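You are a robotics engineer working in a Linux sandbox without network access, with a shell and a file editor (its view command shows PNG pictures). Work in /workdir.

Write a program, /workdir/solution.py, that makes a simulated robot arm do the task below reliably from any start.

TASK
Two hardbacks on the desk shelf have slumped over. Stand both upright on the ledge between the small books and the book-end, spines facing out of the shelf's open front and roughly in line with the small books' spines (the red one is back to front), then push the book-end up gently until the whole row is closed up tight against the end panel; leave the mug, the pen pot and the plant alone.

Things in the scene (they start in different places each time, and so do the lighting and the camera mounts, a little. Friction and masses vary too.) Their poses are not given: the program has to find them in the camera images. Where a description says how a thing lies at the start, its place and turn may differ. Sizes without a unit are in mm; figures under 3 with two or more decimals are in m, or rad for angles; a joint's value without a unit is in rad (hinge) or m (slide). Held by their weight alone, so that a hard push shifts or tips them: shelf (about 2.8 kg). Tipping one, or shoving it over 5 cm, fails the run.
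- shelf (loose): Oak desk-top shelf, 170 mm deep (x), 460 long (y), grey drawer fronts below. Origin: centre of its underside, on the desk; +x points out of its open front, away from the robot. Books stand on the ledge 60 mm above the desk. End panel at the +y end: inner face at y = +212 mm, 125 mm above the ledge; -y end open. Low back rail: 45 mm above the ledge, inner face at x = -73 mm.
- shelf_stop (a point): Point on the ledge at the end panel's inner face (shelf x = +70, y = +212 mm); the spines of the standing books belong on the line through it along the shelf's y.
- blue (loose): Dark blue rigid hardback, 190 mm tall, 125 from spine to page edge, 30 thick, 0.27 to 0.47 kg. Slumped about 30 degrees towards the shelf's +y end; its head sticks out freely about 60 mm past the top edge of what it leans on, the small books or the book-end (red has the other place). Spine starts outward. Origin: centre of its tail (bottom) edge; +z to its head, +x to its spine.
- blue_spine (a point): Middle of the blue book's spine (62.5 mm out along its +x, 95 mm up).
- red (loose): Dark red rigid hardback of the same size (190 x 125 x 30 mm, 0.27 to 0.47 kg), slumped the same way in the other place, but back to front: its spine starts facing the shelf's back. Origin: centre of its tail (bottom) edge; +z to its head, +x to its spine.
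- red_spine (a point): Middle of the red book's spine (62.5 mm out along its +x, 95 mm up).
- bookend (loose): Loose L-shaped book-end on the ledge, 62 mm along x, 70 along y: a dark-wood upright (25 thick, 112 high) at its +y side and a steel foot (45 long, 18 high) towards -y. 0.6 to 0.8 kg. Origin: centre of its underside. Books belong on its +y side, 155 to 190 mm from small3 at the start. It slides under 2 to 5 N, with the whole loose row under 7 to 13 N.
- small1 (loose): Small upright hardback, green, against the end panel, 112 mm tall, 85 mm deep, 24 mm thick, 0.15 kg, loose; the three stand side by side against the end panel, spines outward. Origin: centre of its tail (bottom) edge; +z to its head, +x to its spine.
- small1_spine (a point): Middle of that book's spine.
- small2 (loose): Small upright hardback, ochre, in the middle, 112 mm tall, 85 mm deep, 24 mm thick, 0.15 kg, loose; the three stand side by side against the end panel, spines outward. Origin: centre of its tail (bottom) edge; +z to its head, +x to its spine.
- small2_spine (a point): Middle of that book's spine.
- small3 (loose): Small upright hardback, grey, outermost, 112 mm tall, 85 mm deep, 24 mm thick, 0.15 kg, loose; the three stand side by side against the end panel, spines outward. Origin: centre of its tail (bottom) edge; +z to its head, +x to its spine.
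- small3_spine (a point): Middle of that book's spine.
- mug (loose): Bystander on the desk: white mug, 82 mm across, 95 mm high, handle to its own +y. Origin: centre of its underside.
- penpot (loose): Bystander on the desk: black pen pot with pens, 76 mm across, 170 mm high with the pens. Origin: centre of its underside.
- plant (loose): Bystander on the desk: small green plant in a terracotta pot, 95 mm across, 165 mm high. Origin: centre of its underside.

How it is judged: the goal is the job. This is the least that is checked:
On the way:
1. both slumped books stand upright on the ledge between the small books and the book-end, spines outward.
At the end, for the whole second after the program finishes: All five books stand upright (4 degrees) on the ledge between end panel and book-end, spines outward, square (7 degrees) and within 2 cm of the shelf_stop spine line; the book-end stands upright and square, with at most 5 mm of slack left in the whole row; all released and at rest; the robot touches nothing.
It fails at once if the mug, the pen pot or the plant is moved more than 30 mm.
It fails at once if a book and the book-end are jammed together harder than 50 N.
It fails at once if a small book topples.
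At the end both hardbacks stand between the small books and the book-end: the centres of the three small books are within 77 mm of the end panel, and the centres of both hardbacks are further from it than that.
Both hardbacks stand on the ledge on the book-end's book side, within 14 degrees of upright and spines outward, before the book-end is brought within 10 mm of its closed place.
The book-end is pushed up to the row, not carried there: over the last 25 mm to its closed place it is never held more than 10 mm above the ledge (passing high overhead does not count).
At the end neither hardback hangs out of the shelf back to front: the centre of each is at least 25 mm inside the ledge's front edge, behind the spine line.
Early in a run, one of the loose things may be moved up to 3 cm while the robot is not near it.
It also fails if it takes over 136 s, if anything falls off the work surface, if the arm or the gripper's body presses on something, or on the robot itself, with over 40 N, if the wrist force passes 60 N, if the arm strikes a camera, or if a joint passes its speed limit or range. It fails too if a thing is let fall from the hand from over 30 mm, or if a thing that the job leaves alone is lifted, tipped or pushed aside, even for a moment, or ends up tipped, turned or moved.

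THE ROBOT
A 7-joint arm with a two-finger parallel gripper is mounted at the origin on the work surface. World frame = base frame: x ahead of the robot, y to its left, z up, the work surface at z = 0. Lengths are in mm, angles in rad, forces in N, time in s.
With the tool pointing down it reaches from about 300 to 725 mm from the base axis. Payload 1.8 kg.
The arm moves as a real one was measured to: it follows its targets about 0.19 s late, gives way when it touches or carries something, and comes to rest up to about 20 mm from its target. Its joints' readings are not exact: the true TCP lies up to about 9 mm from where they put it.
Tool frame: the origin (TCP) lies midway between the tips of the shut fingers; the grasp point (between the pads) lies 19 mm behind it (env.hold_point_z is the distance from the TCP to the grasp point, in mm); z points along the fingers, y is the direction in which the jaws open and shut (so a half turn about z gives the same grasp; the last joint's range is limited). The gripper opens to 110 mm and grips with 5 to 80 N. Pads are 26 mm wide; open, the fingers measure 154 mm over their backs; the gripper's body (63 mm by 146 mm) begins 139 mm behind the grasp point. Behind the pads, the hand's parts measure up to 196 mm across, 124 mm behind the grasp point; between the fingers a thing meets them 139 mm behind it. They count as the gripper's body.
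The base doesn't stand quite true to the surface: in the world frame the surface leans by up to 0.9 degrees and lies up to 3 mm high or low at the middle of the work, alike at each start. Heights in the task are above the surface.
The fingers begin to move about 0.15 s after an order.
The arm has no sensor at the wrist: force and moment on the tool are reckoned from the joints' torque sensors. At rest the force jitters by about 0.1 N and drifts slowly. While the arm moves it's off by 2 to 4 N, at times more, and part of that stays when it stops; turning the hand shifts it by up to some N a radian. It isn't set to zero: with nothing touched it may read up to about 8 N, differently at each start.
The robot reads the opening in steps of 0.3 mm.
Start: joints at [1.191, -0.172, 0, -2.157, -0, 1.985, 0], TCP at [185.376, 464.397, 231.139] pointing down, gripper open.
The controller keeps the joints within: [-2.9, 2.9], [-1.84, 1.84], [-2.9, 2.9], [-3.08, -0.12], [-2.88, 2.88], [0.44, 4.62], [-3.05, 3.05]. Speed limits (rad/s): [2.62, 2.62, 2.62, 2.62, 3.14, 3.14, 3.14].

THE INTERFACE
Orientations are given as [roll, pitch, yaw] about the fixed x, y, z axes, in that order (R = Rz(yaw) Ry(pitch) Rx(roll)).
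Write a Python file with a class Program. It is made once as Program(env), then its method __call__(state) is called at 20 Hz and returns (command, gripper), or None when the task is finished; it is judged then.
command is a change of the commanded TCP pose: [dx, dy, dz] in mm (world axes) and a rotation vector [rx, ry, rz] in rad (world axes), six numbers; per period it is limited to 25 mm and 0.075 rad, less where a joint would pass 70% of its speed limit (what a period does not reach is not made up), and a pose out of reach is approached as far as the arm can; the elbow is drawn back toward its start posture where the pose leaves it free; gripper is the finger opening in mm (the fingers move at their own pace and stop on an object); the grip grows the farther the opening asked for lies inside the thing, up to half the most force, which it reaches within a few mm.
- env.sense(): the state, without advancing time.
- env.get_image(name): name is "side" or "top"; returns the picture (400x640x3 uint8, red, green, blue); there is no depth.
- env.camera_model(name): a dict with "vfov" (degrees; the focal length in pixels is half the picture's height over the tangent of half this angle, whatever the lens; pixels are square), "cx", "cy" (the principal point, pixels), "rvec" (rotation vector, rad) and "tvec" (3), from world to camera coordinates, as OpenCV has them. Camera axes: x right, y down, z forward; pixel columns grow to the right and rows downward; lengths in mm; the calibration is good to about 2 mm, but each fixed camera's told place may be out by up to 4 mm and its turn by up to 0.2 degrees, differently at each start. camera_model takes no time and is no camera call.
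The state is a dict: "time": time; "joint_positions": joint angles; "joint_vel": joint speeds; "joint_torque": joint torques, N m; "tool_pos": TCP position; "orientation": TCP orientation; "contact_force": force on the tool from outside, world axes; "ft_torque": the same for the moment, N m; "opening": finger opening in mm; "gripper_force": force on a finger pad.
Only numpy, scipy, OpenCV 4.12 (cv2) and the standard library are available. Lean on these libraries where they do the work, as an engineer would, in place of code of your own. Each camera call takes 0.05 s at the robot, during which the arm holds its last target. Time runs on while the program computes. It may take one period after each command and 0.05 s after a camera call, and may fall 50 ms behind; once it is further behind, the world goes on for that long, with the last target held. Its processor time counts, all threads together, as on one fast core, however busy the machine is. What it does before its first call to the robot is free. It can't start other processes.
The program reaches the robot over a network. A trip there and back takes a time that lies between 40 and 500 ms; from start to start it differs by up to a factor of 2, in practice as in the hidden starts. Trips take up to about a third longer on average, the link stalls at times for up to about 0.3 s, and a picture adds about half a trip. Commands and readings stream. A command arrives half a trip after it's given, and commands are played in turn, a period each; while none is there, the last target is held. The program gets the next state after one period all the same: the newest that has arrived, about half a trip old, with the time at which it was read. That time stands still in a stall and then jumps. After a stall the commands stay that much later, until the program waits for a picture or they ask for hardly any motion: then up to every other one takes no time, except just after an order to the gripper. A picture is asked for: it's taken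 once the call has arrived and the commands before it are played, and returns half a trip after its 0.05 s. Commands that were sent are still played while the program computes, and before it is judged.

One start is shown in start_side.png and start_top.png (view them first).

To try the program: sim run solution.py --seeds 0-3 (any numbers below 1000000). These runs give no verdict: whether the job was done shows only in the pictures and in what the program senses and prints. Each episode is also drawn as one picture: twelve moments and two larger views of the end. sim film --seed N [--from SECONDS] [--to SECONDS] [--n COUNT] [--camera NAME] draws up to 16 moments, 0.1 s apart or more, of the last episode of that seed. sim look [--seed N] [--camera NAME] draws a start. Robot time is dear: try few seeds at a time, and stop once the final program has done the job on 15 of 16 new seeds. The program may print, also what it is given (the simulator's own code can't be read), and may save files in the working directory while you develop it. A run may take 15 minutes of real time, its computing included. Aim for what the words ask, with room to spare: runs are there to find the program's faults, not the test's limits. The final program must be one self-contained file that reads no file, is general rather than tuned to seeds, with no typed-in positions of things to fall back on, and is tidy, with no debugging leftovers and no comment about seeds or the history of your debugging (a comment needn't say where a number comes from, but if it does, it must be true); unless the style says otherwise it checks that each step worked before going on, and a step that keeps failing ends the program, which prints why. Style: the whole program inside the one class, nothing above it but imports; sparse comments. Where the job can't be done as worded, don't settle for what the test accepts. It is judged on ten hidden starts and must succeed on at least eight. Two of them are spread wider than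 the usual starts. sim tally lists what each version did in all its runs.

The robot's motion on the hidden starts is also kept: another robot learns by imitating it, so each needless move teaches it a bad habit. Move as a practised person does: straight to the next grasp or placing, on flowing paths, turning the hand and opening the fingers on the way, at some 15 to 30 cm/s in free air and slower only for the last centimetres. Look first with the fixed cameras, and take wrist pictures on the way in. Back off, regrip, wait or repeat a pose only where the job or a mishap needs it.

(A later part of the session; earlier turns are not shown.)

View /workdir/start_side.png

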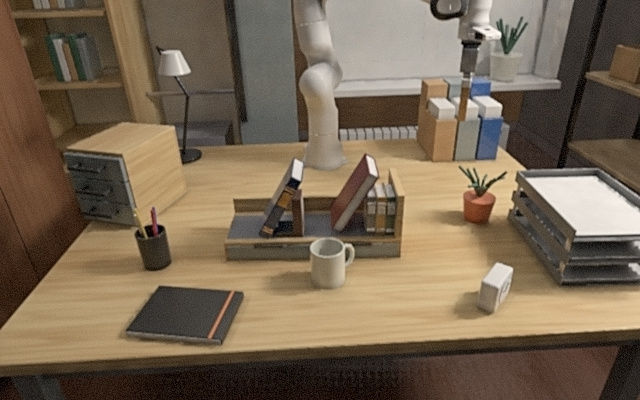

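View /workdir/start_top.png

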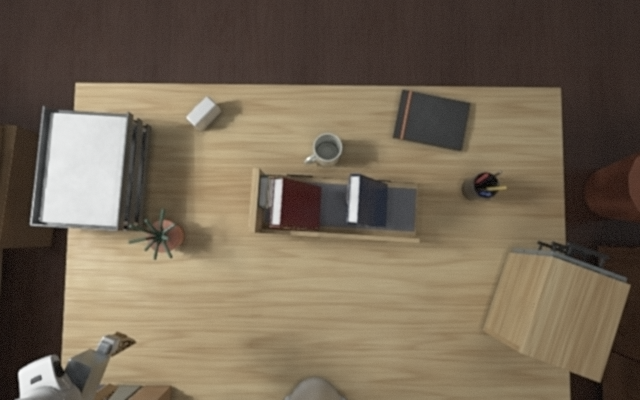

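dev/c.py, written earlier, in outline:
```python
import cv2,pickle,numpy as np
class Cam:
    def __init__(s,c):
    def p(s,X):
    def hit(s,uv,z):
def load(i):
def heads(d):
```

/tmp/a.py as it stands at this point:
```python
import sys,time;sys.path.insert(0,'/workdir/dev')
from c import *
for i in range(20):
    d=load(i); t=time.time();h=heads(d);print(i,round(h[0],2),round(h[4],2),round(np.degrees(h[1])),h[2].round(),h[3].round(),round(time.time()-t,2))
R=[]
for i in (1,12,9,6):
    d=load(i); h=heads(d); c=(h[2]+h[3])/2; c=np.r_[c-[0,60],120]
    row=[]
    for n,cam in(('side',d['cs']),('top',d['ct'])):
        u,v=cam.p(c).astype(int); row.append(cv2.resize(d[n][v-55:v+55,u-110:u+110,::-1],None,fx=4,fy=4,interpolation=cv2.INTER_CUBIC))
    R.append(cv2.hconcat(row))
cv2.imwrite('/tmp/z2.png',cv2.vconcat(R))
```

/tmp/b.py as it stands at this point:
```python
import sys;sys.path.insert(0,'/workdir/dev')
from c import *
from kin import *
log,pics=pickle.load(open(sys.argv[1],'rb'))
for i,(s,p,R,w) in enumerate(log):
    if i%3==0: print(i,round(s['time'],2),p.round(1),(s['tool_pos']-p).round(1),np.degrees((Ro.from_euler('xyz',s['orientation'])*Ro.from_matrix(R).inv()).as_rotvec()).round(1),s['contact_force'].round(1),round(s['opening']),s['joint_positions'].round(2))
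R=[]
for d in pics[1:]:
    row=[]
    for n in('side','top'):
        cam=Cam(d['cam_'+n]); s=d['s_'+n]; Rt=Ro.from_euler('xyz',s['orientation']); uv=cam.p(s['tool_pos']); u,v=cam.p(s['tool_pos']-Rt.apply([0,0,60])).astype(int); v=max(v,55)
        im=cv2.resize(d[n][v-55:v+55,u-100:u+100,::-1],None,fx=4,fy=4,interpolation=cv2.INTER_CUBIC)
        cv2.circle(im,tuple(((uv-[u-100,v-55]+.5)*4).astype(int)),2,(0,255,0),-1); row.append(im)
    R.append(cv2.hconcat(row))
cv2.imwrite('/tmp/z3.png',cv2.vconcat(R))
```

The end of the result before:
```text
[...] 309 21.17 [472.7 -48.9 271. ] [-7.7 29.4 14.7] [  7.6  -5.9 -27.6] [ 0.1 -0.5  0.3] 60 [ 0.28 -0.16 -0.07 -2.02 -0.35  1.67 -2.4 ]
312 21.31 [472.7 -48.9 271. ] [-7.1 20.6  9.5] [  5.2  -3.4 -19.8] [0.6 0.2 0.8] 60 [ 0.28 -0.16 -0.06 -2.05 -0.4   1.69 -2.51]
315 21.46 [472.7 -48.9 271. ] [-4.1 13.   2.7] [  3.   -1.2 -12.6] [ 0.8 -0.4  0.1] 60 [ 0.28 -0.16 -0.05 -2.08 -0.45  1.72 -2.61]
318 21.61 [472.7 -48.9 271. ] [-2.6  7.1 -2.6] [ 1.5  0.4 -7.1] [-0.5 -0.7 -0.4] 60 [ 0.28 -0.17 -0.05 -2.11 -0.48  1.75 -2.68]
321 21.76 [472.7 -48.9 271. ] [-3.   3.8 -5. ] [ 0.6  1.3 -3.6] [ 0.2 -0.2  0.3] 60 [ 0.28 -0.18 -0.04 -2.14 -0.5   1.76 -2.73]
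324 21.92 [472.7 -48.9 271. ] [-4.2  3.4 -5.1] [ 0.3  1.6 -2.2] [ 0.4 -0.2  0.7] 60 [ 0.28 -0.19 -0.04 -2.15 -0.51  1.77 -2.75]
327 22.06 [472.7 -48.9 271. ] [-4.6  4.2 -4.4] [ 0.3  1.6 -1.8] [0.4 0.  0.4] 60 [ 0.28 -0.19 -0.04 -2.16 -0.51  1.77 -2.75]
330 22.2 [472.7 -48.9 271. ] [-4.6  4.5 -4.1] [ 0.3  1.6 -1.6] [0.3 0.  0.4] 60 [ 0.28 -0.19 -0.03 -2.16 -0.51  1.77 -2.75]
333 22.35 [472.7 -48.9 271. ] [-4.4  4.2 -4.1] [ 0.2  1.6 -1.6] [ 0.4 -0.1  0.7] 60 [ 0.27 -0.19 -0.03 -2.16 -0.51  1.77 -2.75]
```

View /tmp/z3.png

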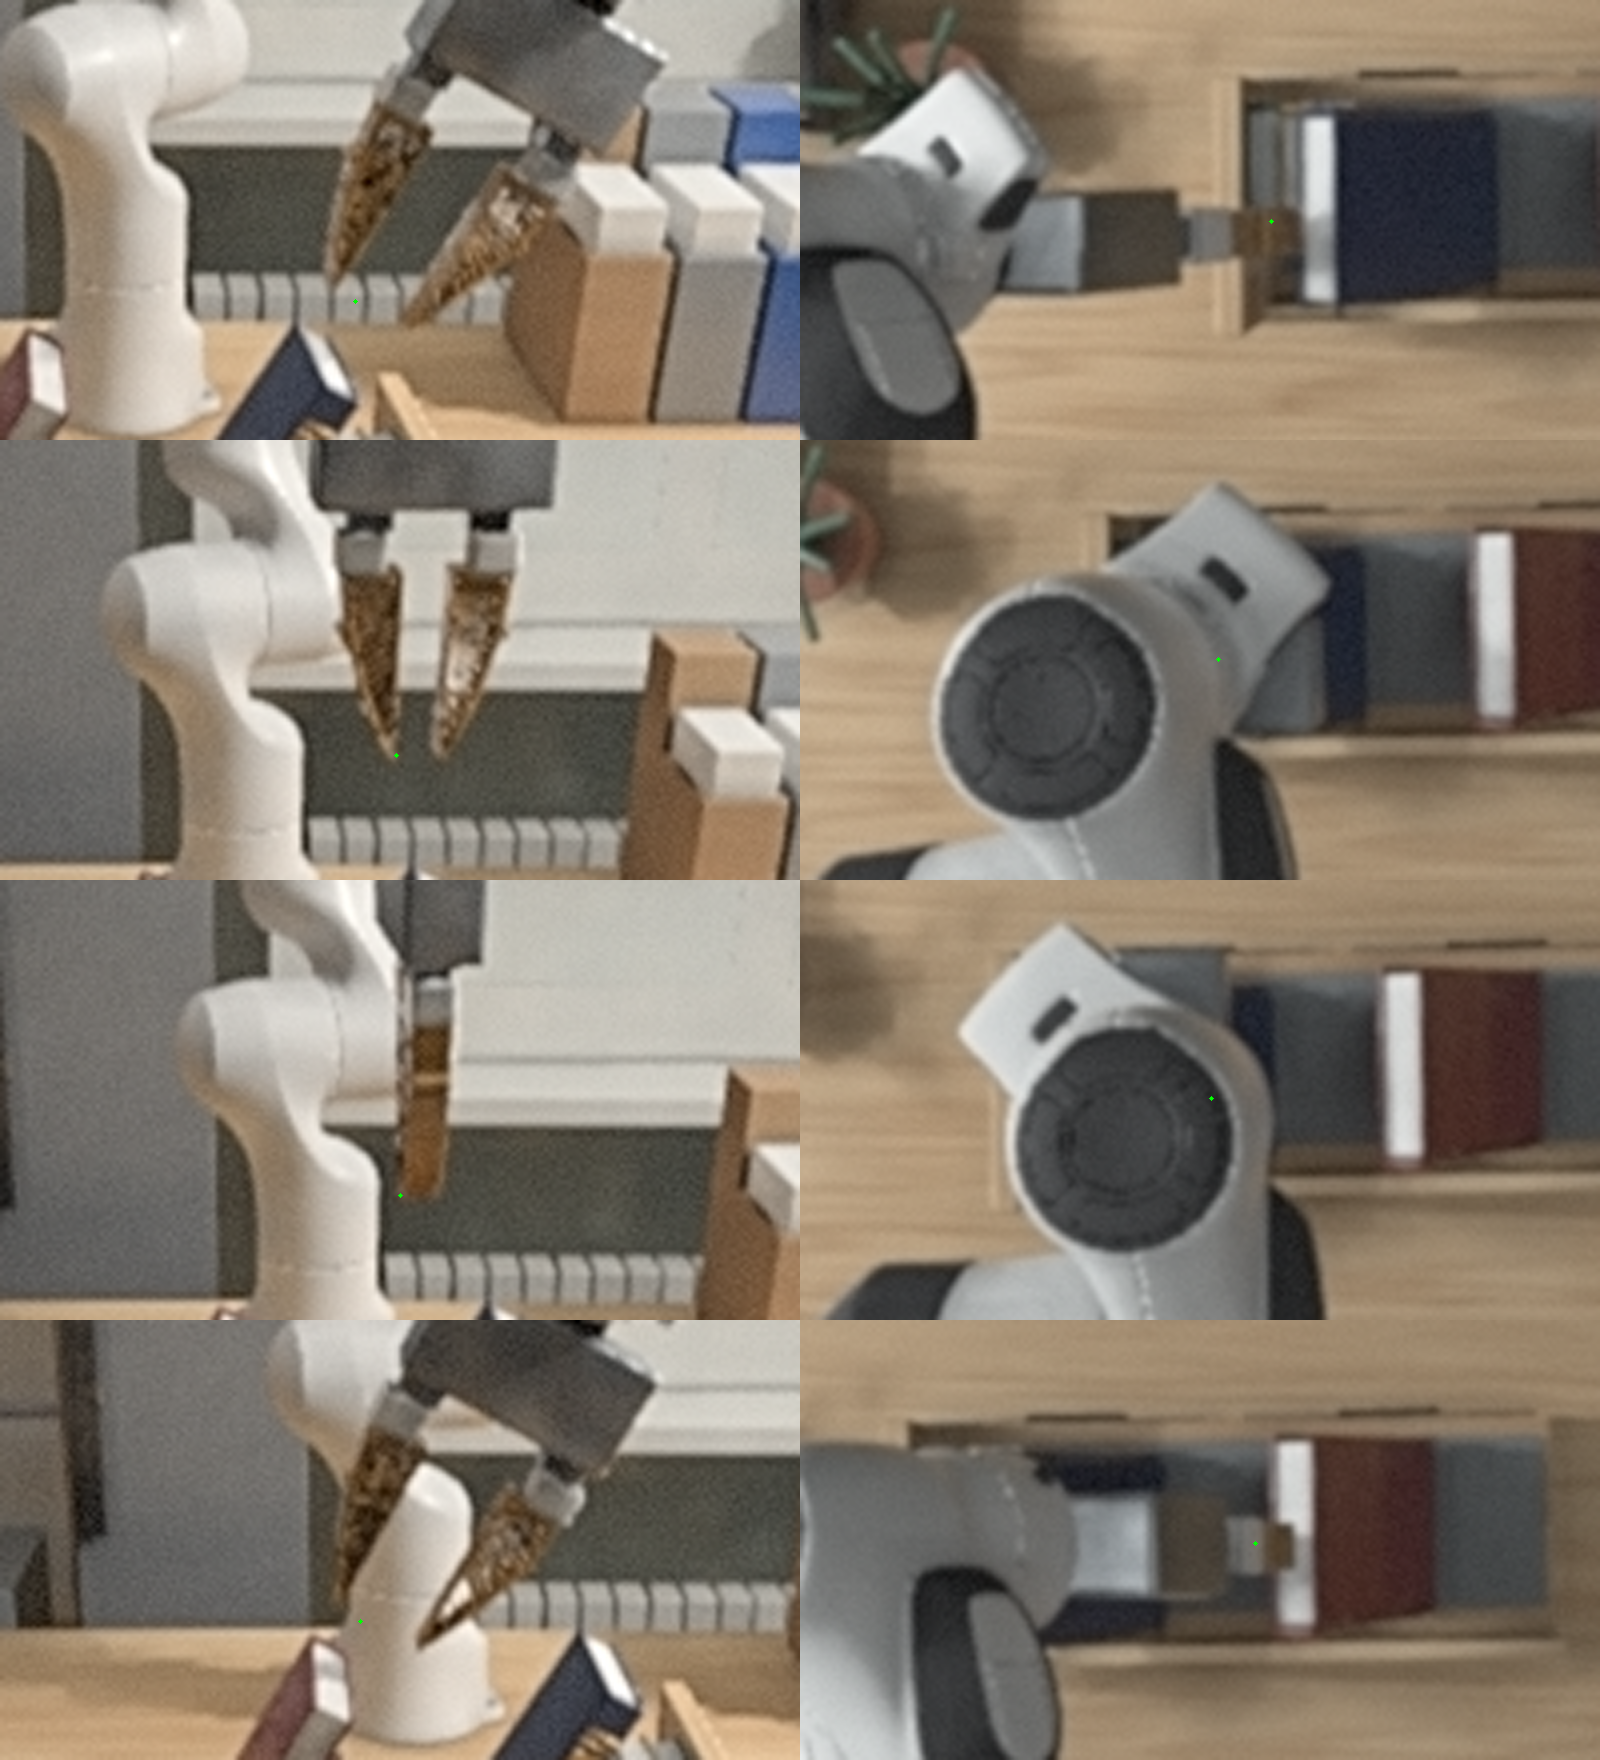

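```bash
cd /workdir; cat > dev/vis.py <<'E'
import cv2
import numpy as np
from scipy.spatial.transform import Rotation as Ro


class Vis:
    LEDGE, PANEL, SPINE = 60.0, 212.0, 70.0
    ANY, PALE, DARK, GREY, AMBER = (0, 0, 0), (.5, .6, .7), (-.6, -.6, -.5), (-1.6, 0, 1.6), (1.2, 0, -1.2)
    SLOTS = dict(shelf=slice(0, 6), small=slice(6, 10), near=slice(10, 14), far=slice(14, 18),
                 bookend=slice(18, 22), hand=slice(22, 25), side=slice(25, 27), top=slice(27, 29))

    def __init__(self):
        self.x = np.zeros(29)
        self.spine = dict(near=1, far=1)

    @staticmethod
    def rot(axis, angle):
        v = np.zeros(3)
        v['xyz'.index(axis)] = angle
        return cv2.Rodrigues(v)[0]

    def pose(self, name, x=None, view=None):
        x = self.x if x is None else x
        if name == 'hand':
            return view['hand_R'], view['hand_p'] + x[self.SLOTS['hand']]
        R, p = cv2.Rodrigues(np.array([x[4], x[5], 0]))[0] @ self.rot('z', x[2]), x[[0, 1, 3]]
        if name == 'shelf':
            return R, p
        u, v, yaw, lean = x[self.SLOTS[name]]
        return R @ self.rot('z', yaw) @ self.rot('x', -lean), p + R @ [u, v, self.LEDGE + 15 * abs(np.sin(lean))]

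    @staticmethod
    def outline(corners, tone, sides=None):
        c = np.array(corners, float)
        return [(c[i], c[(i + 1) % len(c)], c.mean(0), tone) for i in (range(len(c)) if sides is None else sides)]

    def patch(self, lo, hi, tone, sides=None):
        a, b = [i for i in range(3) if lo[i] != hi[i]]
        c = np.array([lo, lo, hi, hi], float)
        c[1, a], c[3, a] = hi[a], lo[a]
        return self.outline(c, tone, sides)

    def wires(self, lo, hi):
        (a, b, c), (d, e, f) = lo, hi
        return (self.patch(lo, (a, e, f), self.ANY) + self.patch((d, b, c), hi, self.ANY)
                + self.patch(lo, (d, b, f), self.ANY, (0, 2)) + self.patch((a, e, c), hi, self.ANY, (0, 2)))

    def shape(self, name, view):
        if name == 'shelf':
            boxes = [((-85, -230, 0), (85, 230, 60)), ((-85, 212, 60), (85, 230, 185)), ((-85, -230, 60), (-73, 212, 105))]
            edges = self.wires(*boxes[1]) + self.wires(*boxes[2])
            edges += self.patch((-73, -225, 60), (72, 212, 60), self.GREY)
            for y in (-222, 6):
                edges += self.patch((85, y, 6), (85, y + 216, 52), self.GREY)
        elif name == 'small':
            boxes = [((-42.5, -36, 0), (42.5, 36, 112))]
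            edges = self.wires(*boxes[0])
        elif name == 'bookend':
            boxes = [((-31, 10, 0), (31, 35, 112)), ((-31, -35, 0), (31, 10, 18))]
            edges = self.wires(*boxes[0]) + self.wires(*boxes[1])
        elif name == 'hand':
            boxes = [((-31.5, -73, -230), (31.5, 73, -158))]
            edges = self.wires(*boxes[0])
        else:
            boxes = [((-62.5, -15, 0), (62.5, 15, 190))]
            s = self.spine[name]
            edges = self.wires(*boxes[0])
            edges += self.patch((-60 * s, -12, 190), (57 * s, 12, 190), self.PALE)
            edges += self.patch((-62.5 * s, -12, 3), (-62.5 * s, 12, 187), self.PALE, (1, 3))
        return boxes, edges

    def make_view(self, name, image, model, state):
        R = cv2.Rodrigues(np.asarray(model['rvec'], float))[0]
        t = np.asarray(model['tvec'], float)
        log = cv2.GaussianBlur(np.log(image.astype(np.float32) + 30), (0, 0), 0.6)
        return dict(name=name, image=image, R=R, t=t, eye=-R.T @ t, centre=np.array([model['cx'], model['cy']]),
                    f=image.shape[0] / 2 / np.tan(np.radians(model['vfov']) / 2),
                    gx=cv2.Scharr(log, -1, 1, 0, scale=1 / 32), gy=cv2.Scharr(log, -1, 0, 1, scale=1 / 32),
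                    hand_p=np.array(state['tool_pos']), hand_R=Ro.from_euler('xyz', state['orientation']).as_matrix(),
                    opening=state['opening'], joints=np.array(state['joint_positions']))

    def project(self, view, points, x=None):
        q = points @ view['R'].T + view['t']
        return q[..., :2] / q[..., 2:] * view['f'] + view['centre'] + (self.x if x is None else x)[self.SLOTS[view['name']]]

    def place(self, view, marks, x):
        return np.concatenate([self.project(view, marks['local'][marks['body'] == n] @ R.T + p, x)
                               for n in marks['names'] for R, p in [self.pose(n, x, view)]])

    def marks(self, view, names):
        poses = {n: self.pose(n, view=view) for n in self.SLOTS if n not in ('side', 'top')}
        shapes = {n: self.shape(n, view) for n in poses}
        rows, body = [], []
        for n in names:
            for k, (a, b, inner, tone) in enumerate(shapes[n][1]):
                count = max(1, round(np.linalg.norm(b - a) / 16))
                rows += [np.concatenate([a + (b - a) * (i + .5) / count, (b - a) / count, inner, tone, [k]]) for i in range(count)]
                body += [n] * count
        rows, body = np.array(rows), np.array(body)
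        R, p = (np.array([poses[n][k] for n in body]) for k in (0, 1))
        point, step, inner = (np.einsum('nij,nj->ni', R, rows[:, k:k + 3]) for k in (0, 3, 6))
        point, inner = point + p, inner + p
        uv = self.project(view, point)
        along = self.project(view, point + step) - uv
        length = np.linalg.norm(along, axis=1)
        normal = along[:, ::-1] * [1, -1] / (length[:, None] + 1e-9)
        depth = ((self.project(view, inner) - uv) * normal).sum(1)
        normal *= np.where(depth < 0, -1, 1)[:, None]
        keep = (length > 1.5) & ((abs(depth) > 1.2) | ~rows[:, 9:12].any(1))
        for n, (Rb, pb) in poses.items():
            o, d = (point - pb) @ Rb, (view['eye'] - point) @ Rb + 1e-9
            for lo, hi in shapes[n][0]:
                t0, t1 = (np.add(lo, .15) - o) / d, (np.add(hi, -.15) - o) / d
                keep &= np.minimum(t0, t1).max(1).clip(0) >= np.maximum(t0, t1).min(1)
        return dict(names=names, body=body[keep], local=rows[keep, :3], tone=rows[keep, 9:12], normal=normal[keep],
                    along=along[keep], uv=uv[keep], weight=np.minimum(length[keep] / 5, 1), id=rows[keep, 12])

    @staticmethod
    def contrast(view, marks, uv):
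        d = 0
        for k in (-1 / 3, 0, 1 / 3):
            at = (uv + k * marks['along'][:, None]).astype(np.float32)
            d = d + sum(cv2.remap(view[g], at, None, cv2.INTER_LINEAR) * marks['normal'][:, i, None, None].astype(np.float32) / 3
                        for i, g in enumerate(('gx', 'gy')))
        signed = np.einsum('nkc,nc->nk', d, marks['tone']).clip(0)
        return np.where(marks['tone'].any(1)[:, None], signed, np.linalg.norm(d, axis=2))

    def refine(self, views, names, prior, sigma, widths=(3, 2, 1.5, 1, 1, .8, .8)):
        free = np.flatnonzero(sigma)
        offsets = np.arange(-6, 6.01, .5)
        for it, width in enumerate(widths):
            if it % 4 == 0:
                sets = []
                for view in views:
                    m = self.marks(view, names)
                    J = np.stack([((self.place(view, m, self.x + np.eye(29)[i] * 1e-4) - m['uv']) * m['normal']).sum(1) * 1e4 for i in free], 1)
                    s = self.contrast(view, m, m['uv'][:, None] + offsets[:, None] * m['normal'][:, None])
                    a, b, c = s[:, :-2], s[:, 1:-1], s[:, 2:]
                    at = offsets[1:-1] + .25 * (a - c) / np.minimum(a - 2 * b + c, -1e-9)
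                    sets.append((m, J, at, b * (b >= a) * (b > c)))
                x0 = self.x[free]
            H, g = np.diag(sigma[free] ** -2.), (prior - self.x)[free] / sigma[free] ** 2
            self.dbg = []
            for m, J, at, peak in sets:
                r = at - (J @ (self.x[free] - x0))[:, None]
                score = peak * np.exp(-.5 * (r / width) ** 2)
                best = np.arange(len(r)), score.argmax(1)
                r, peak = r[best], peak[best]
                w = m['weight'] * peak ** 2 / (peak ** 2 + .08 ** 2) / (1 + (r / width) ** 2) ** 2
                H += J.T @ (J * w[:, None])
                g += J.T @ (w * r)
                self.dbg.append((m, r, w))
            self.x[free] += np.linalg.solve(H, g)
E
cat > /tmp/f.py <<'E'
import sys,time;sys.path.insert(0,'/workdir/dev')
from c import *
from vis import *
def fit(i):
    d=load(i); h=heads(d); V=Vis(); views=[V.make_view(n,d[n],d['cam_'+n],d['s0']) for n in('side','top')]
    a=h[1]; R=V.rot('z',a)[:2,:2]
    red=[(lambda c:(c[0]-c[2])/c.sum())(d['top'][tuple(d['ct'].p(np.r_[p+R@[0,-55],160]).astype(int)[::-1])].astype(float)) for p in h[2:4]]
    V.spine=dict(near=-1,far=1) if red[0]>red[1] else dict(near=1,far=-1)
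    xa=7.5 if V.spine['near']>0 else -2
    o=h[2]-R@[xa,158]; b=(h[3]-o)@R
    V.x[:22]=[*o,a,0,0,0, 27.5,176,0,0, xa,63,0,.52, b[0],b[1]-95,0,.52, 35,b[1]-42+14,0,0]
    sig=np.array([30,30,.1,3,.008,.008, 5,2,0,0, 20,20,.05,.1, 20,20,.05,.1, 10,10,.05,0, 0,0,0,1.3,1.3,1.3,1.3])
    x0=V.x.copy()
    for _ in range(2): V.refine(views,['shelf','small','near','far','bookend'],x0,sig)
    return V,views
def draw(V,view,names,c,Z=4,w=110,h=62):
    u,v=V.project(view,c).astype(int); v=max(v,h); im=cv2.resize(view['image'][v-h:v+h,u-w:u+w,::-1],None,fx=Z,fy=Z,interpolation=cv2.INTER_CUBIC)
    m=V.marks(view,names)
    for p,a,t in zip(m['uv'],m['along'],m['tone']):
        f=lambda q:tuple((((q-[u-w,v-h]+.5)*Z-.5)*8).astype(int))
        cv2.line(im,f(p-a*.2),f(p+a*.2),(255,0,255) if t.any() else (0,255,0),1,cv2.LINE_AA,3)
    return im
if __name__=='__main__':
    np.set_printoptions(precision=2,suppress=True,linewidth=220); R=[];X=[]
    for i in range(20):
        t=time.time();V,views=fit(i); print(i,V.spine['near'],V.x[[0,1,2,3]],np.degrees(V.x[4:6]),V.x[6:8],V.x[10:14],V.x[14:18],V.x[18:21],V.x[25:],round(time.time()-t,2)); X.append((V.x,V.spine))
        if i in(1,12,9,6): R.append(cv2.hconcat([draw(V,v,['shelf','small','near','far','bookend'],V.x[[0,1,3]]+[0,0,100]) for v in views]))
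    cv2.imwrite('/tmp/z2.png',cv2.vconcat(R)); pickle.dump(X,open('/tmp/X.pkl','wb'))
E
python3 /tmp/f.py
```

View /tmp/z2.png

```text
0 -1 [525.03  42.76  -0.25  -1.14] [-0.16 -0.05] [ 24.4  175.62] [ 5.56 59.88 -0.    0.53] [ -13.35 -132.09    0.01    0.53] [ 40.5  -61.02   0.02] [ 0.26 -1.   -0.31 -2.72] 0.36
1 -1 [571.16 129.35   0.23  -3.02] [ 0.02 -0.26] [ 19.77 173.96] [-10.7   62.32  -0.02   0.53] [  -4.34 -139.88   -0.01    0.54] [ 20.65 -71.66   0.  ] [-0.89  0.85 -1.3  -1.25] 0.32
2 1 [553.8  -32.16  -0.21  -3.38] [0.06 0.  ] [ 28.06 176.01] [ 9.51 59.93 -0.01  0.53] [   8.64 -139.95    0.      0.53] [ 31.83 -70.02  -0.01] [ 0.14  0.98 -0.1  -0.99] 0.35
3 1 [461.49 -35.24   0.04  -3.03] [-0.22  0.21] [ 25.58 176.18] [-0.99 61.18 -0.02  0.52] [   7.79 -131.63   -0.      0.53] [ 25.76 -64.81  -0.02] [ 0.97  0.23  0.69 -0.97] 0.35
4 -1 [523.89  56.63  -0.22  -2.96] [-0.11  0.45] [ 28.79 176.06] [ 6.9  60.36 -0.01  0.52] [   6.26 -124.55   -0.01    0.52] [ 30.63 -56.69  -0.02] [ 0.1  -0.44 -0.45 -1.24] 0.4
5 1 [506.6  145.75  -0.11  -3.21] [-0.12 -0.01] [ 23.06 176.34] [ 0.88 60.21  0.01  0.53] [  11.47 -127.32   -0.01    0.52] [ 33.26 -58.82  -0.02] [-0.14  0.21 -0.54 -0.78] 0.54
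6 1 [ 502.56 -136.51   -0.07   -1.19] [-0.4   0.06] [ 26.95 176.64] [-1.01 60.67 -0.02  0.53] [  17.79 -130.12   -0.      0.53] [ 33.97 -61.52   0.  ] [ 1.1   0.8   0.88 -0.64] 0.53
7 1 [492.02  70.55  -0.14  -1.84] [-0.05  0.13] [ 27.54 176.38] [11.5  60.38 -0.01  0.53] [  12.86 -136.94   -0.      0.52] [ 27.2  -69.96   0.01] [ 0.23  0.06 -0.14 -0.07] 0.52
8 -1 [493.27  60.35   0.14  -1.27] [0.08 0.24] [ 32.72 174.7 ] [ 3.5  59.63 -0.01  0.53] [   3.21 -129.35    0.      0.53] [ 29.96 -62.5   -0.03] [-0.1   0.08 -0.38 -0.78] 0.49
9 -1 [ 498.96 -102.3     0.13   -1.19] [-0.17  0.07] [ 21.72 176.62] [-4.05 59.83  0.01  0.53] [   6.76 -125.23   -0.01    0.53] [ 25.11 -57.03  -0.03] [-0.74 -0.66 -0.68 -2.4 ] 0.51
10 -1 [493.82  29.36  -0.19  -0.31] [-0.08  0.35] [ 27.45 176.11] [-3.32 60.07 -0.    0.53] [   9.67 -129.19    0.      0.53] [ 31.67 -61.59   0.03] [ 1.15 -1.38  0.65 -1.38] 0.48
11 -1 [477.67  45.46  -0.24  -2.44] [-0.32  0.1 ] [ 31.54 176.02] [ 3.6  59.64 -0.01  0.53] [   2.89 -146.54   -0.01    0.52] [ 23.28 -78.68  -0.01] [-0.12 -0.08 -0.44 -0.52] 0.52
12 1 [571.69 -39.33  -0.16   0.79] [-0.36 -0.39] [ 28.48 175.67] [10.63 59.73 -0.    0.53] [   8.75 -139.41    0.      0.53] [ 24.35 -71.84   0.  ] [-0.98  0.57 -0.63  1.25] 0.53
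13 -1 [486.37  51.04  -0.12  -0.62] [-0.29 -0.09] [ 22.63 176.09] [ 0.23 58.97 -0.01  0.54] [   5.66 -129.43   -0.01    0.52] [ 31.84 -62.33   0.03] [-0.09 -1.18 -0.36 -1.93] 0.51
14 1 [552.08 -29.39   0.18  -3.34] [-0.3  -0.04] [ 29.87 176.  ] [ 8.13 59.2  -0.01  0.54] [   8.92 -141.34   -0.02    0.53] [ 30.   -70.61  -0.02] [-0.75  0.86 -0.83 -1.59] 0.48
15 -1 [466.74 -18.9   -0.24  -1.23] [-0.33  0.22] [ 20.88 175.71] [-4.96 60.29  0.    0.53] [  12.38 -149.29    0.01    0.53] [ 29.72 -81.63   0.01] [ 0.87 -0.98  0.58 -1.39] 0.51
16 -1 [577.05  -6.64  -0.08  -2.04] [-0.34 -0.23] [ 27.84 176.66] [ 6.56 60.26 -0.02  0.53] [   6.7  -126.08   -0.01    0.52] [ 35.81 -58.58   0.03] [-0.22  0.62 -0.37 -1.03] 0.47
17 1 [551.67  13.74  -0.07  -1.44] [ 0.01 -0.09] [ 25.63 175.94] [ 3.84 60.26 -0.02  0.53] [  13.17 -129.39   -0.      0.53] [ 32.33 -61.08  -0.  ] [-0.86  0.8  -1.25 -0.14] 0.46
18 1 [475.64  -7.7   -0.21  -1.31] [-0.02  0.35] [ 25.2  175.62] [ 9.55 60.94  0.    0.52] [  15.72 -124.27   -0.01    0.52] [ 30.53 -59.01  -0.01] [ 0.55 -0.06  0.35 -0.15] 0.51
19 -1 [574.3   35.5   -0.23  -1.28] [-0.08  0.16] [ 22.58 175.25] [-3.7  61.96  0.01  0.52] [   6.84 -130.37    0.01    0.53] [ 26.09 -62.73  -0.01] [-0.48 -0.51 -0.82 -1.87] 0.55
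```

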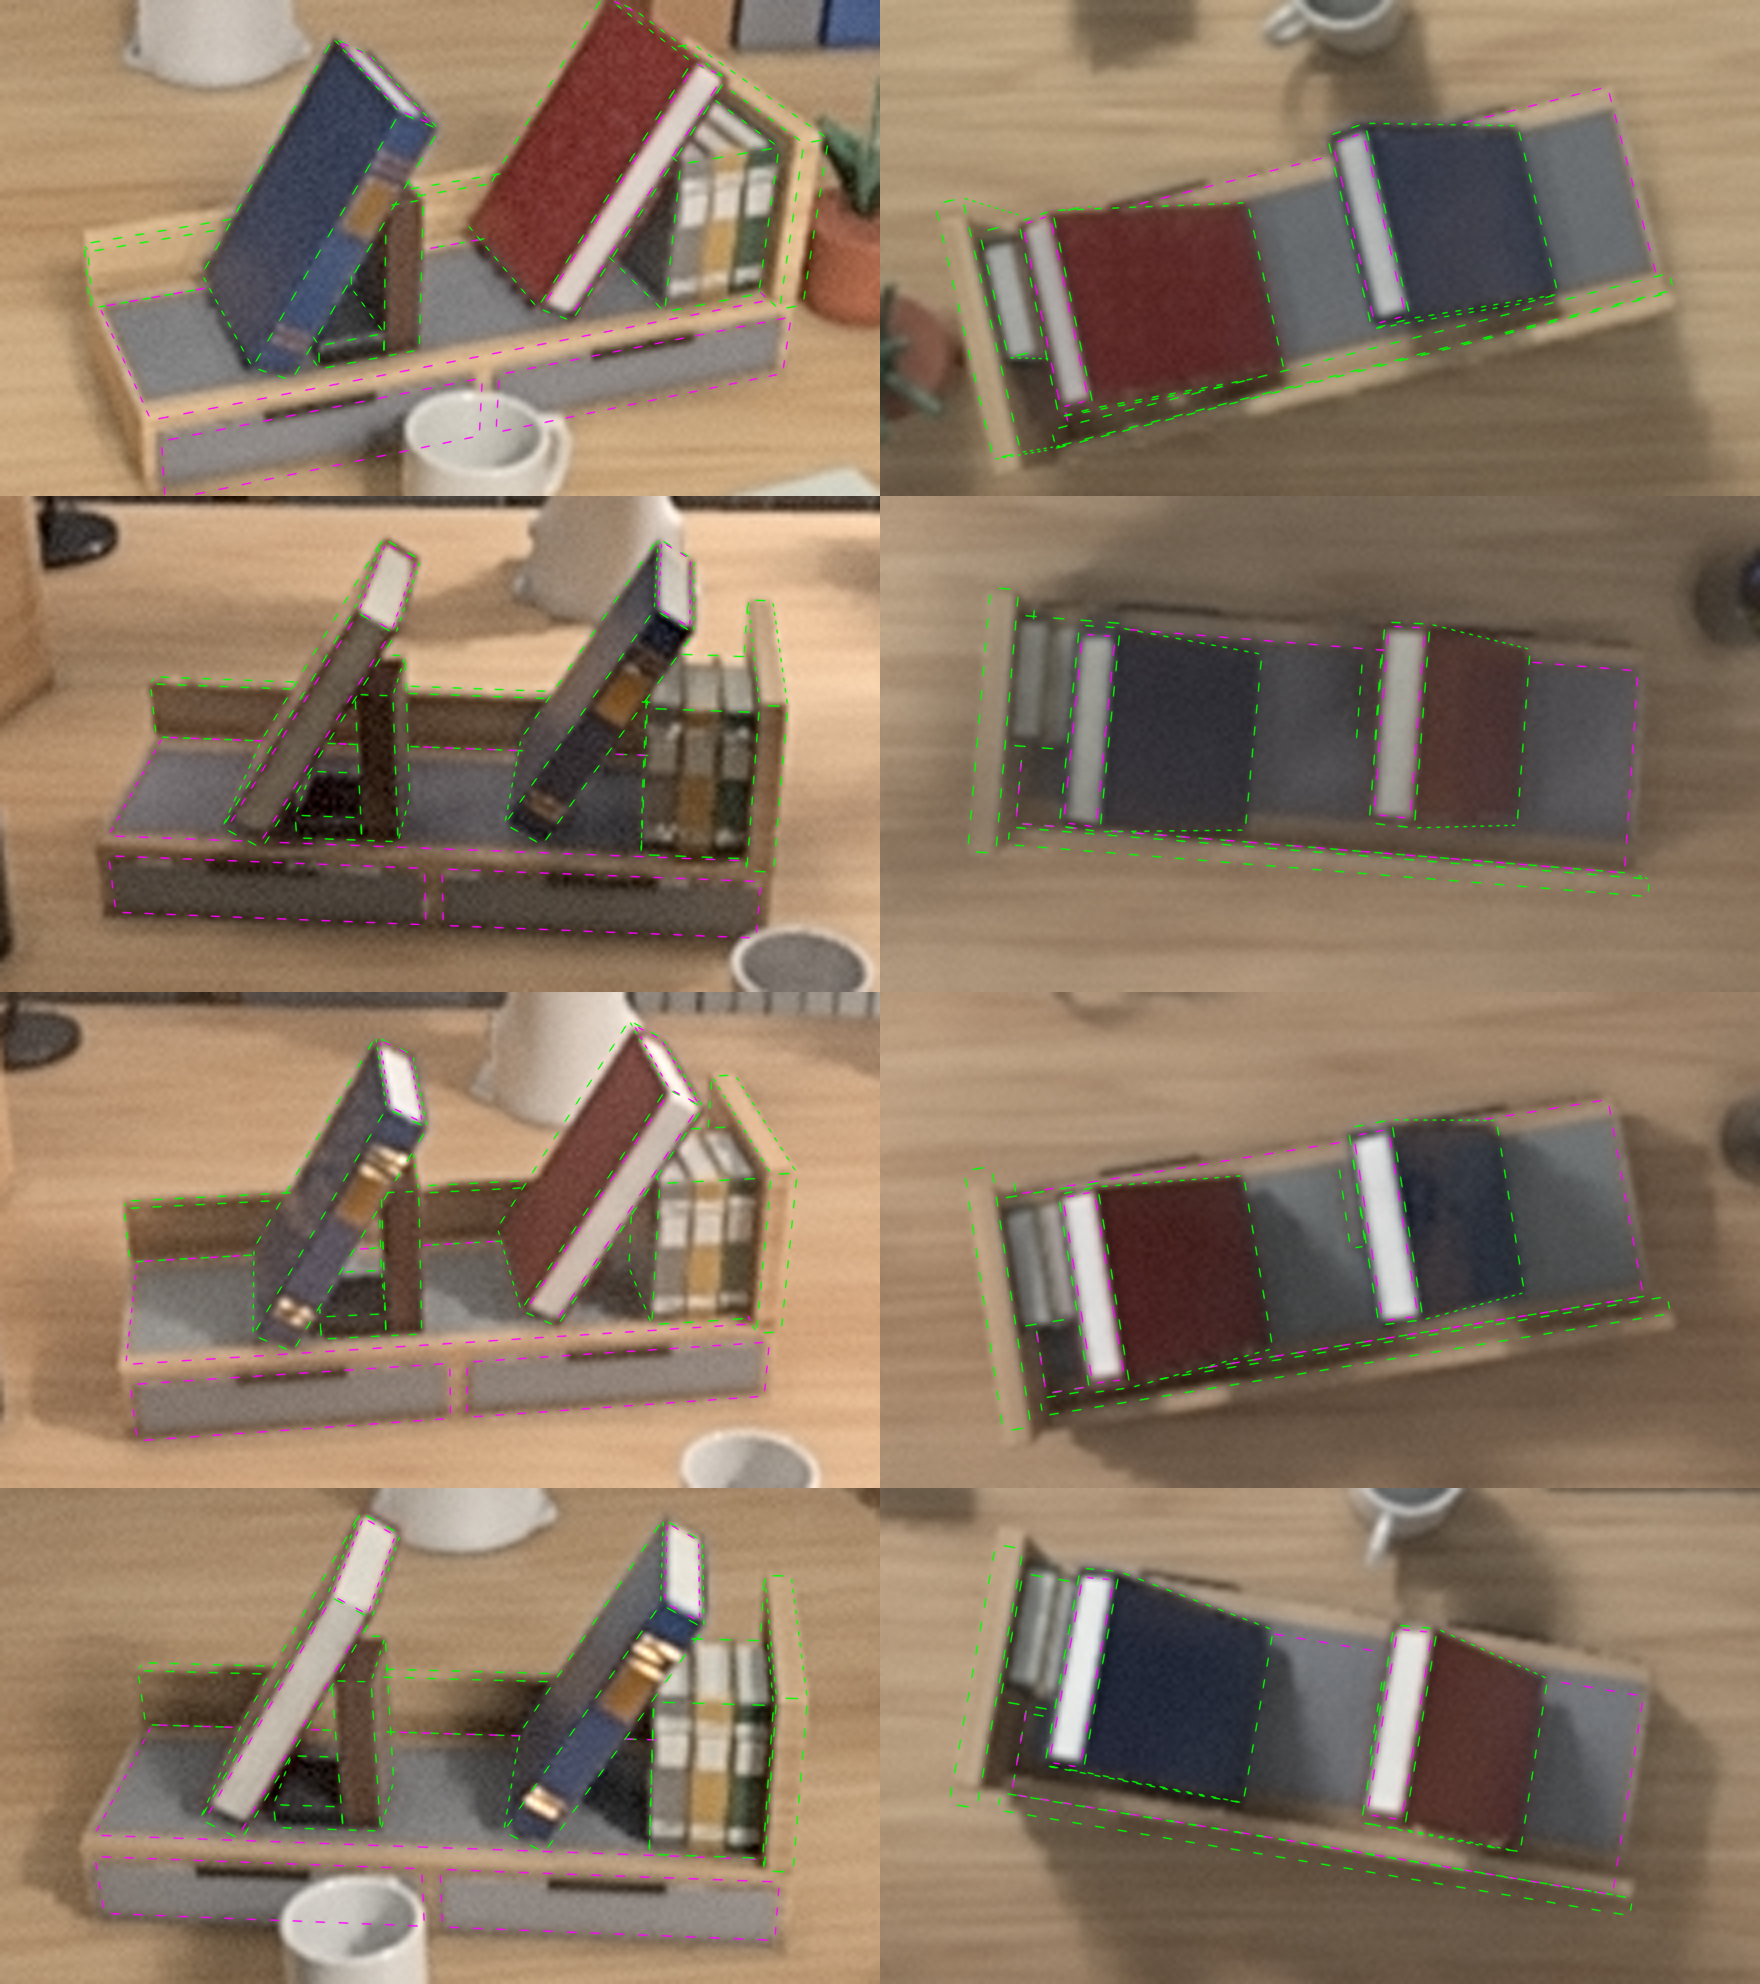

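```bash
cd /workdir; cat >> dev/vis.py <<'E'

    def sweep(self, views, names, moves, spread):
        """Try each row of moves (changes of the parameters) and keep the one whose edges show best."""
        total = 0
        free = np.flatnonzero(abs(moves).max(0))
        for view in views:
            m = self.marks(view, names)
            J = np.stack([(self.place(view, m, self.x + np.eye(29)[i] * 1e-4) - m['uv']) * 1e4 for i in free], 1)
            s = self.contrast(view, m, m['uv'][:, None] + moves[:, free] @ J)
            total = total + m['weight'] @ (s / (s + .1))
        total = total * (1 - .05 * ((moves[:, free] / spread) ** 2).sum(1) ** .5)
        self.x += moves[total.argmax()]

    def grid(self, name, *axes):
        moves = np.zeros((np.prod([len(a) for a in axes]), 29))
        moves[:, self.SLOTS[name]][:, :len(axes)] = np.stack(np.meshgrid(*axes), -1).reshape(-1, len(axes))
        return moves
E
python3 - <<'E'
s=open('/tmp/f.py').read()
s=s.replace("    x0=V.x.copy()\n","""    V.x[3]=-2
    r=lambda a,b:np.arange(-a,a+.001,b)
    V.sweep(views[1:],['shelf'],V.grid('shelf',r(24,2),r(4,2),r(.02,.02)),1000)
    V.x[10:12]=(h[2]-V.x[:2])@R-[0,97]; V.x[14:16]=(h[3]-V.x[:2])@R-[0,97]; V.x[19]=V.x[15]+68
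    V.sweep(views[:1],['shelf','near','far'],V.grid('side',r(6,1),r(6,1)),1000)
    x0=V.x.copy(); x0[25:]=0
""")
s=s.replace("27.5,176,0,0, xa,63","27.5,176,0,0, xa,60").replace("35,b[1]-42+14","30,b[1]-42+14")
open('/tmp/f.py','w').write(s)
E
sed -i 's/(-73, -225, 60), (72, 212, 60)/(-69, -225, 60), (69, 212, 60)/' dev/vis.py; python3 /tmp/f.py
cat > /tmp/avg.py <<'E'
import sys;sys.path.insert(0,'/tmp')
from f import *
X=pickle.load(open('/tmp/X.pkl','rb'))
def plane(view,body,fn,ua,va,sel=lambda sp:True,Z=3):
    u,v=np.meshgrid(np.arange(ua[0],ua[1],1/Z),np.arange(va[0],va[1],1/Z*np.sign(va[1]-va[0]))); acc=[]
    for i,(x,sp) in enumerate(X):
        if not sel(sp): continue
        d=load(i); V=Vis(); V.x=x; vw=V.make_view(view,d[view],d['cam_'+view],d['s0']); R,p=V.pose(body)
        acc.append(cv2.remap(d[view],V.project(vw,np.stack(fn(u,v),-1)@R.T+p).astype(np.float32),None,cv2.INTER_CUBIC))
    im=np.mean(acc,0)[...,::-1].astype(np.uint8).copy()
    for a in range(-240,241,10):
        c=int((a-ua[0])*Z); cv2.line(im,(c,0),(c,12 if a%50==0 else 5),(0,255,0)); r=int(abs(a-va[0])*Z)
        if min(va)<=a<=max(va): cv2.line(im,(0,r),(12 if a%50==0 else 5,r),(0,255,0))
    return im
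A=[plane('top','shelf',lambda u,v:(v,u,0*u+60),(-250,250),(-100,100)),plane('side','shelf',lambda u,v:(v,u,0*u+60),(-250,250),(-100,100)),plane('side','shelf',lambda u,v:(0*u+85,u,v),(-250,250),(70,-10))]
cv2.imwrite('/tmp/z3.png',cv2.vconcat(A))
E
python3 /tmp/avg.py
```

View /tmp/z3.png

```text
0 -1 [524.93  43.31  -0.25  -1.82] [-0.02  0.07] [ 24.38 175.6 ] [ 5.44 60.41  0.    0.53] [ -12.81 -132.38    0.01    0.53] [ 22.59 -62.1   -0.01] [ 0.25 -1.65 -0.24 -2.65] 0.51
1 -1 [571.5  130.36   0.23  -4.62] [-0.11 -0.32] [ 18.71 173.05] [-11.69  61.1   -0.04   0.53] [  -4.97 -141.02   -0.02    0.53] [ 19.63 -73.22   0.  ] [-0.68  0.43 -1.25 -1.24] 0.47
2 1 [553.91 -32.03  -0.21  -4.19] [ 0.06 -0.1 ] [ 28.24 175.97] [ 9.5  59.79 -0.01  0.53] [   8.38 -139.3    -0.      0.53] [ 30.8  -70.4   -0.01] [ 0.11  0.89 -0.08 -1.02] 0.45
3 1 [461.29 -35.23   0.04  -3.73] [-0.26  0.18] [ 25.77 176.13] [-1.2  61.12 -0.02  0.52] [   7.19 -131.72   -0.01    0.53] [ 25.67 -65.46  -0.01] [ 0.96  0.    0.71 -1.25] 0.45
4 -1 [517.84  58.69  -0.22  -3.51] [-0.06  0.16] [ 31.87 176.22] [14.81 59.95 -0.01  0.53] [  14.68 -125.06   -0.      0.52] [ 34.76 -57.26  -0.02] [-0.22 -0.18 -0.5  -0.62] 0.42
5 1 [505.5  146.27  -0.11  -4.43] [-0.13 -0.01] [ 23.48 176.21] [ 1.13 59.95  0.01  0.53] [  11.36 -127.75   -0.01    0.52] [ 32.52 -59.27  -0.02] [-0.13 -0.1  -0.49 -1.22] 0.42
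6 1 [ 502.08 -136.69   -0.07   -2.46] [-0.51  0.04] [ 27.55 176.67] [-1.19 60.68 -0.02  0.53] [  17.16 -130.16   -0.      0.53] [ 34.3  -61.53  -0.  ] [ 1.12  0.41  0.89 -1.06] 0.45
7 1 [498.75  69.51  -0.14  -2.66] [-0.04  0.21] [ 24.72 176.11] [ 2.6  60.09  0.01  0.53] [   1.1  -135.83   -0.      0.52] [ 25.08 -71.07   0.03] [ 0.32 -1.16  0.28 -2.22] 0.43
8 -1 [492.31  60.05   0.14  -2.93] [-0.29  0.28] [ 28.05 175.91] [ 3.96 59.71 -0.01  0.53] [   4.07 -129.66   -0.      0.53] [ 31.41 -63.15  -0.03] [-0.17 -0.6  -0.38 -0.99] 0.44
9 -1 [ 489.16 -103.42    0.13   -2.46] [-0.15  0.08] [ 28.22 176.7 ] [ 6.39 59.23 -0.02  0.53] [  18.01 -125.9    -0.      0.53] [ 30.27 -57.2   -0.03] [-0.64 -0.35 -0.64 -1.83] 0.42
10 -1 [494.22  29.58  -0.19  -1.38] [-0.07  0.26] [ 26.8  176.09] [-4.31 60.14  0.    0.53] [   9.26 -129.41    0.      0.53] [ 30.71 -60.44  -0.  ] [ 1.13 -1.75  0.72 -1.53] 0.44
11 -1 [476.63  46.07  -0.24  -3.57] [-0.3  -0.03] [ 24.48 176.82] [ 4.2  59.5  -0.01  0.53] [   3.6  -146.97   -0.01    0.52] [ 23.95 -79.    -0.01] [-0.15 -0.43 -0.35 -0.93] 0.45
12 1 [576.94 -40.67  -0.16  -2.23] [-0.35 -0.05] [ 26.82 175.56] [-0.6  60.62 -0.    0.52] [  -2.36 -139.95   -0.      0.53] [ 19.75 -72.29   0.01] [-0.66 -0.81 -0.45 -1.  ] 0.44
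13 -1 [485.72  51.31  -0.12  -1.9 ] [-0.36 -0.16] [ 22.99 177.14] [ 0.54 58.77 -0.01  0.54] [   5.96 -129.81   -0.01    0.52] [ 30.66 -62.71   0.03] [-0.11 -1.53 -0.35 -2.2 ] 0.42
14 1 [551.78 -29.39   0.18  -4.3 ] [-0.37 -0.06] [ 29.92 175.92] [ 8.13 59.22 -0.01  0.54] [   8.97 -141.56   -0.02    0.53] [ 30.08 -70.91  -0.02] [-0.74  0.56 -0.83 -1.72] 0.43
15 -1 [457.25 -16.43  -0.23  -2.99] [-0.36  0.2 ] [ 25.72 175.8 ] [ 6.96 58.08 -0.01  0.54] [  22.59 -149.91    0.      0.53] [ 32.13 -82.3    0.  ] [ 0.38 -0.35  0.28 -0.82] 0.43
16 -1 [576.7   -6.52  -0.08  -3.15] [-0.33 -0.23] [ 28.45 176.83] [ 6.74 60.05 -0.02  0.53] [   6.78 -126.32   -0.01    0.52] [ 32.85 -57.98   0.01] [-0.19  0.29 -0.44 -1.16] 0.44
17 1 [551.51  13.79  -0.07  -2.57] [-0.09 -0.1 ] [ 25.68 176.1 ] [ 3.86 60.16 -0.02  0.53] [  13.19 -129.55   -0.01    0.53] [ 32.77 -61.34  -0.  ] [-0.91  0.38 -1.22 -0.2 ] 0.44
18 1 [474.99  -7.59  -0.21  -2.55] [-0.09  0.36] [ 25.5  175.54] [ 9.76 60.93  0.    0.52] [  15.92 -124.47   -0.01    0.52] [ 31.09 -59.15  -0.01] [ 0.53 -0.45  0.37 -0.38] 0.47
19 -1 [573.94  35.69  -0.23  -2.49] [-0.15  0.09] [ 22.59 175.25] [-3.56 62.02  0.01  0.52] [   6.94 -130.62    0.01    0.53] [ 25.86 -63.16  -0.01] [-0.49 -0.76 -0.77 -2.06] 0.52
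```

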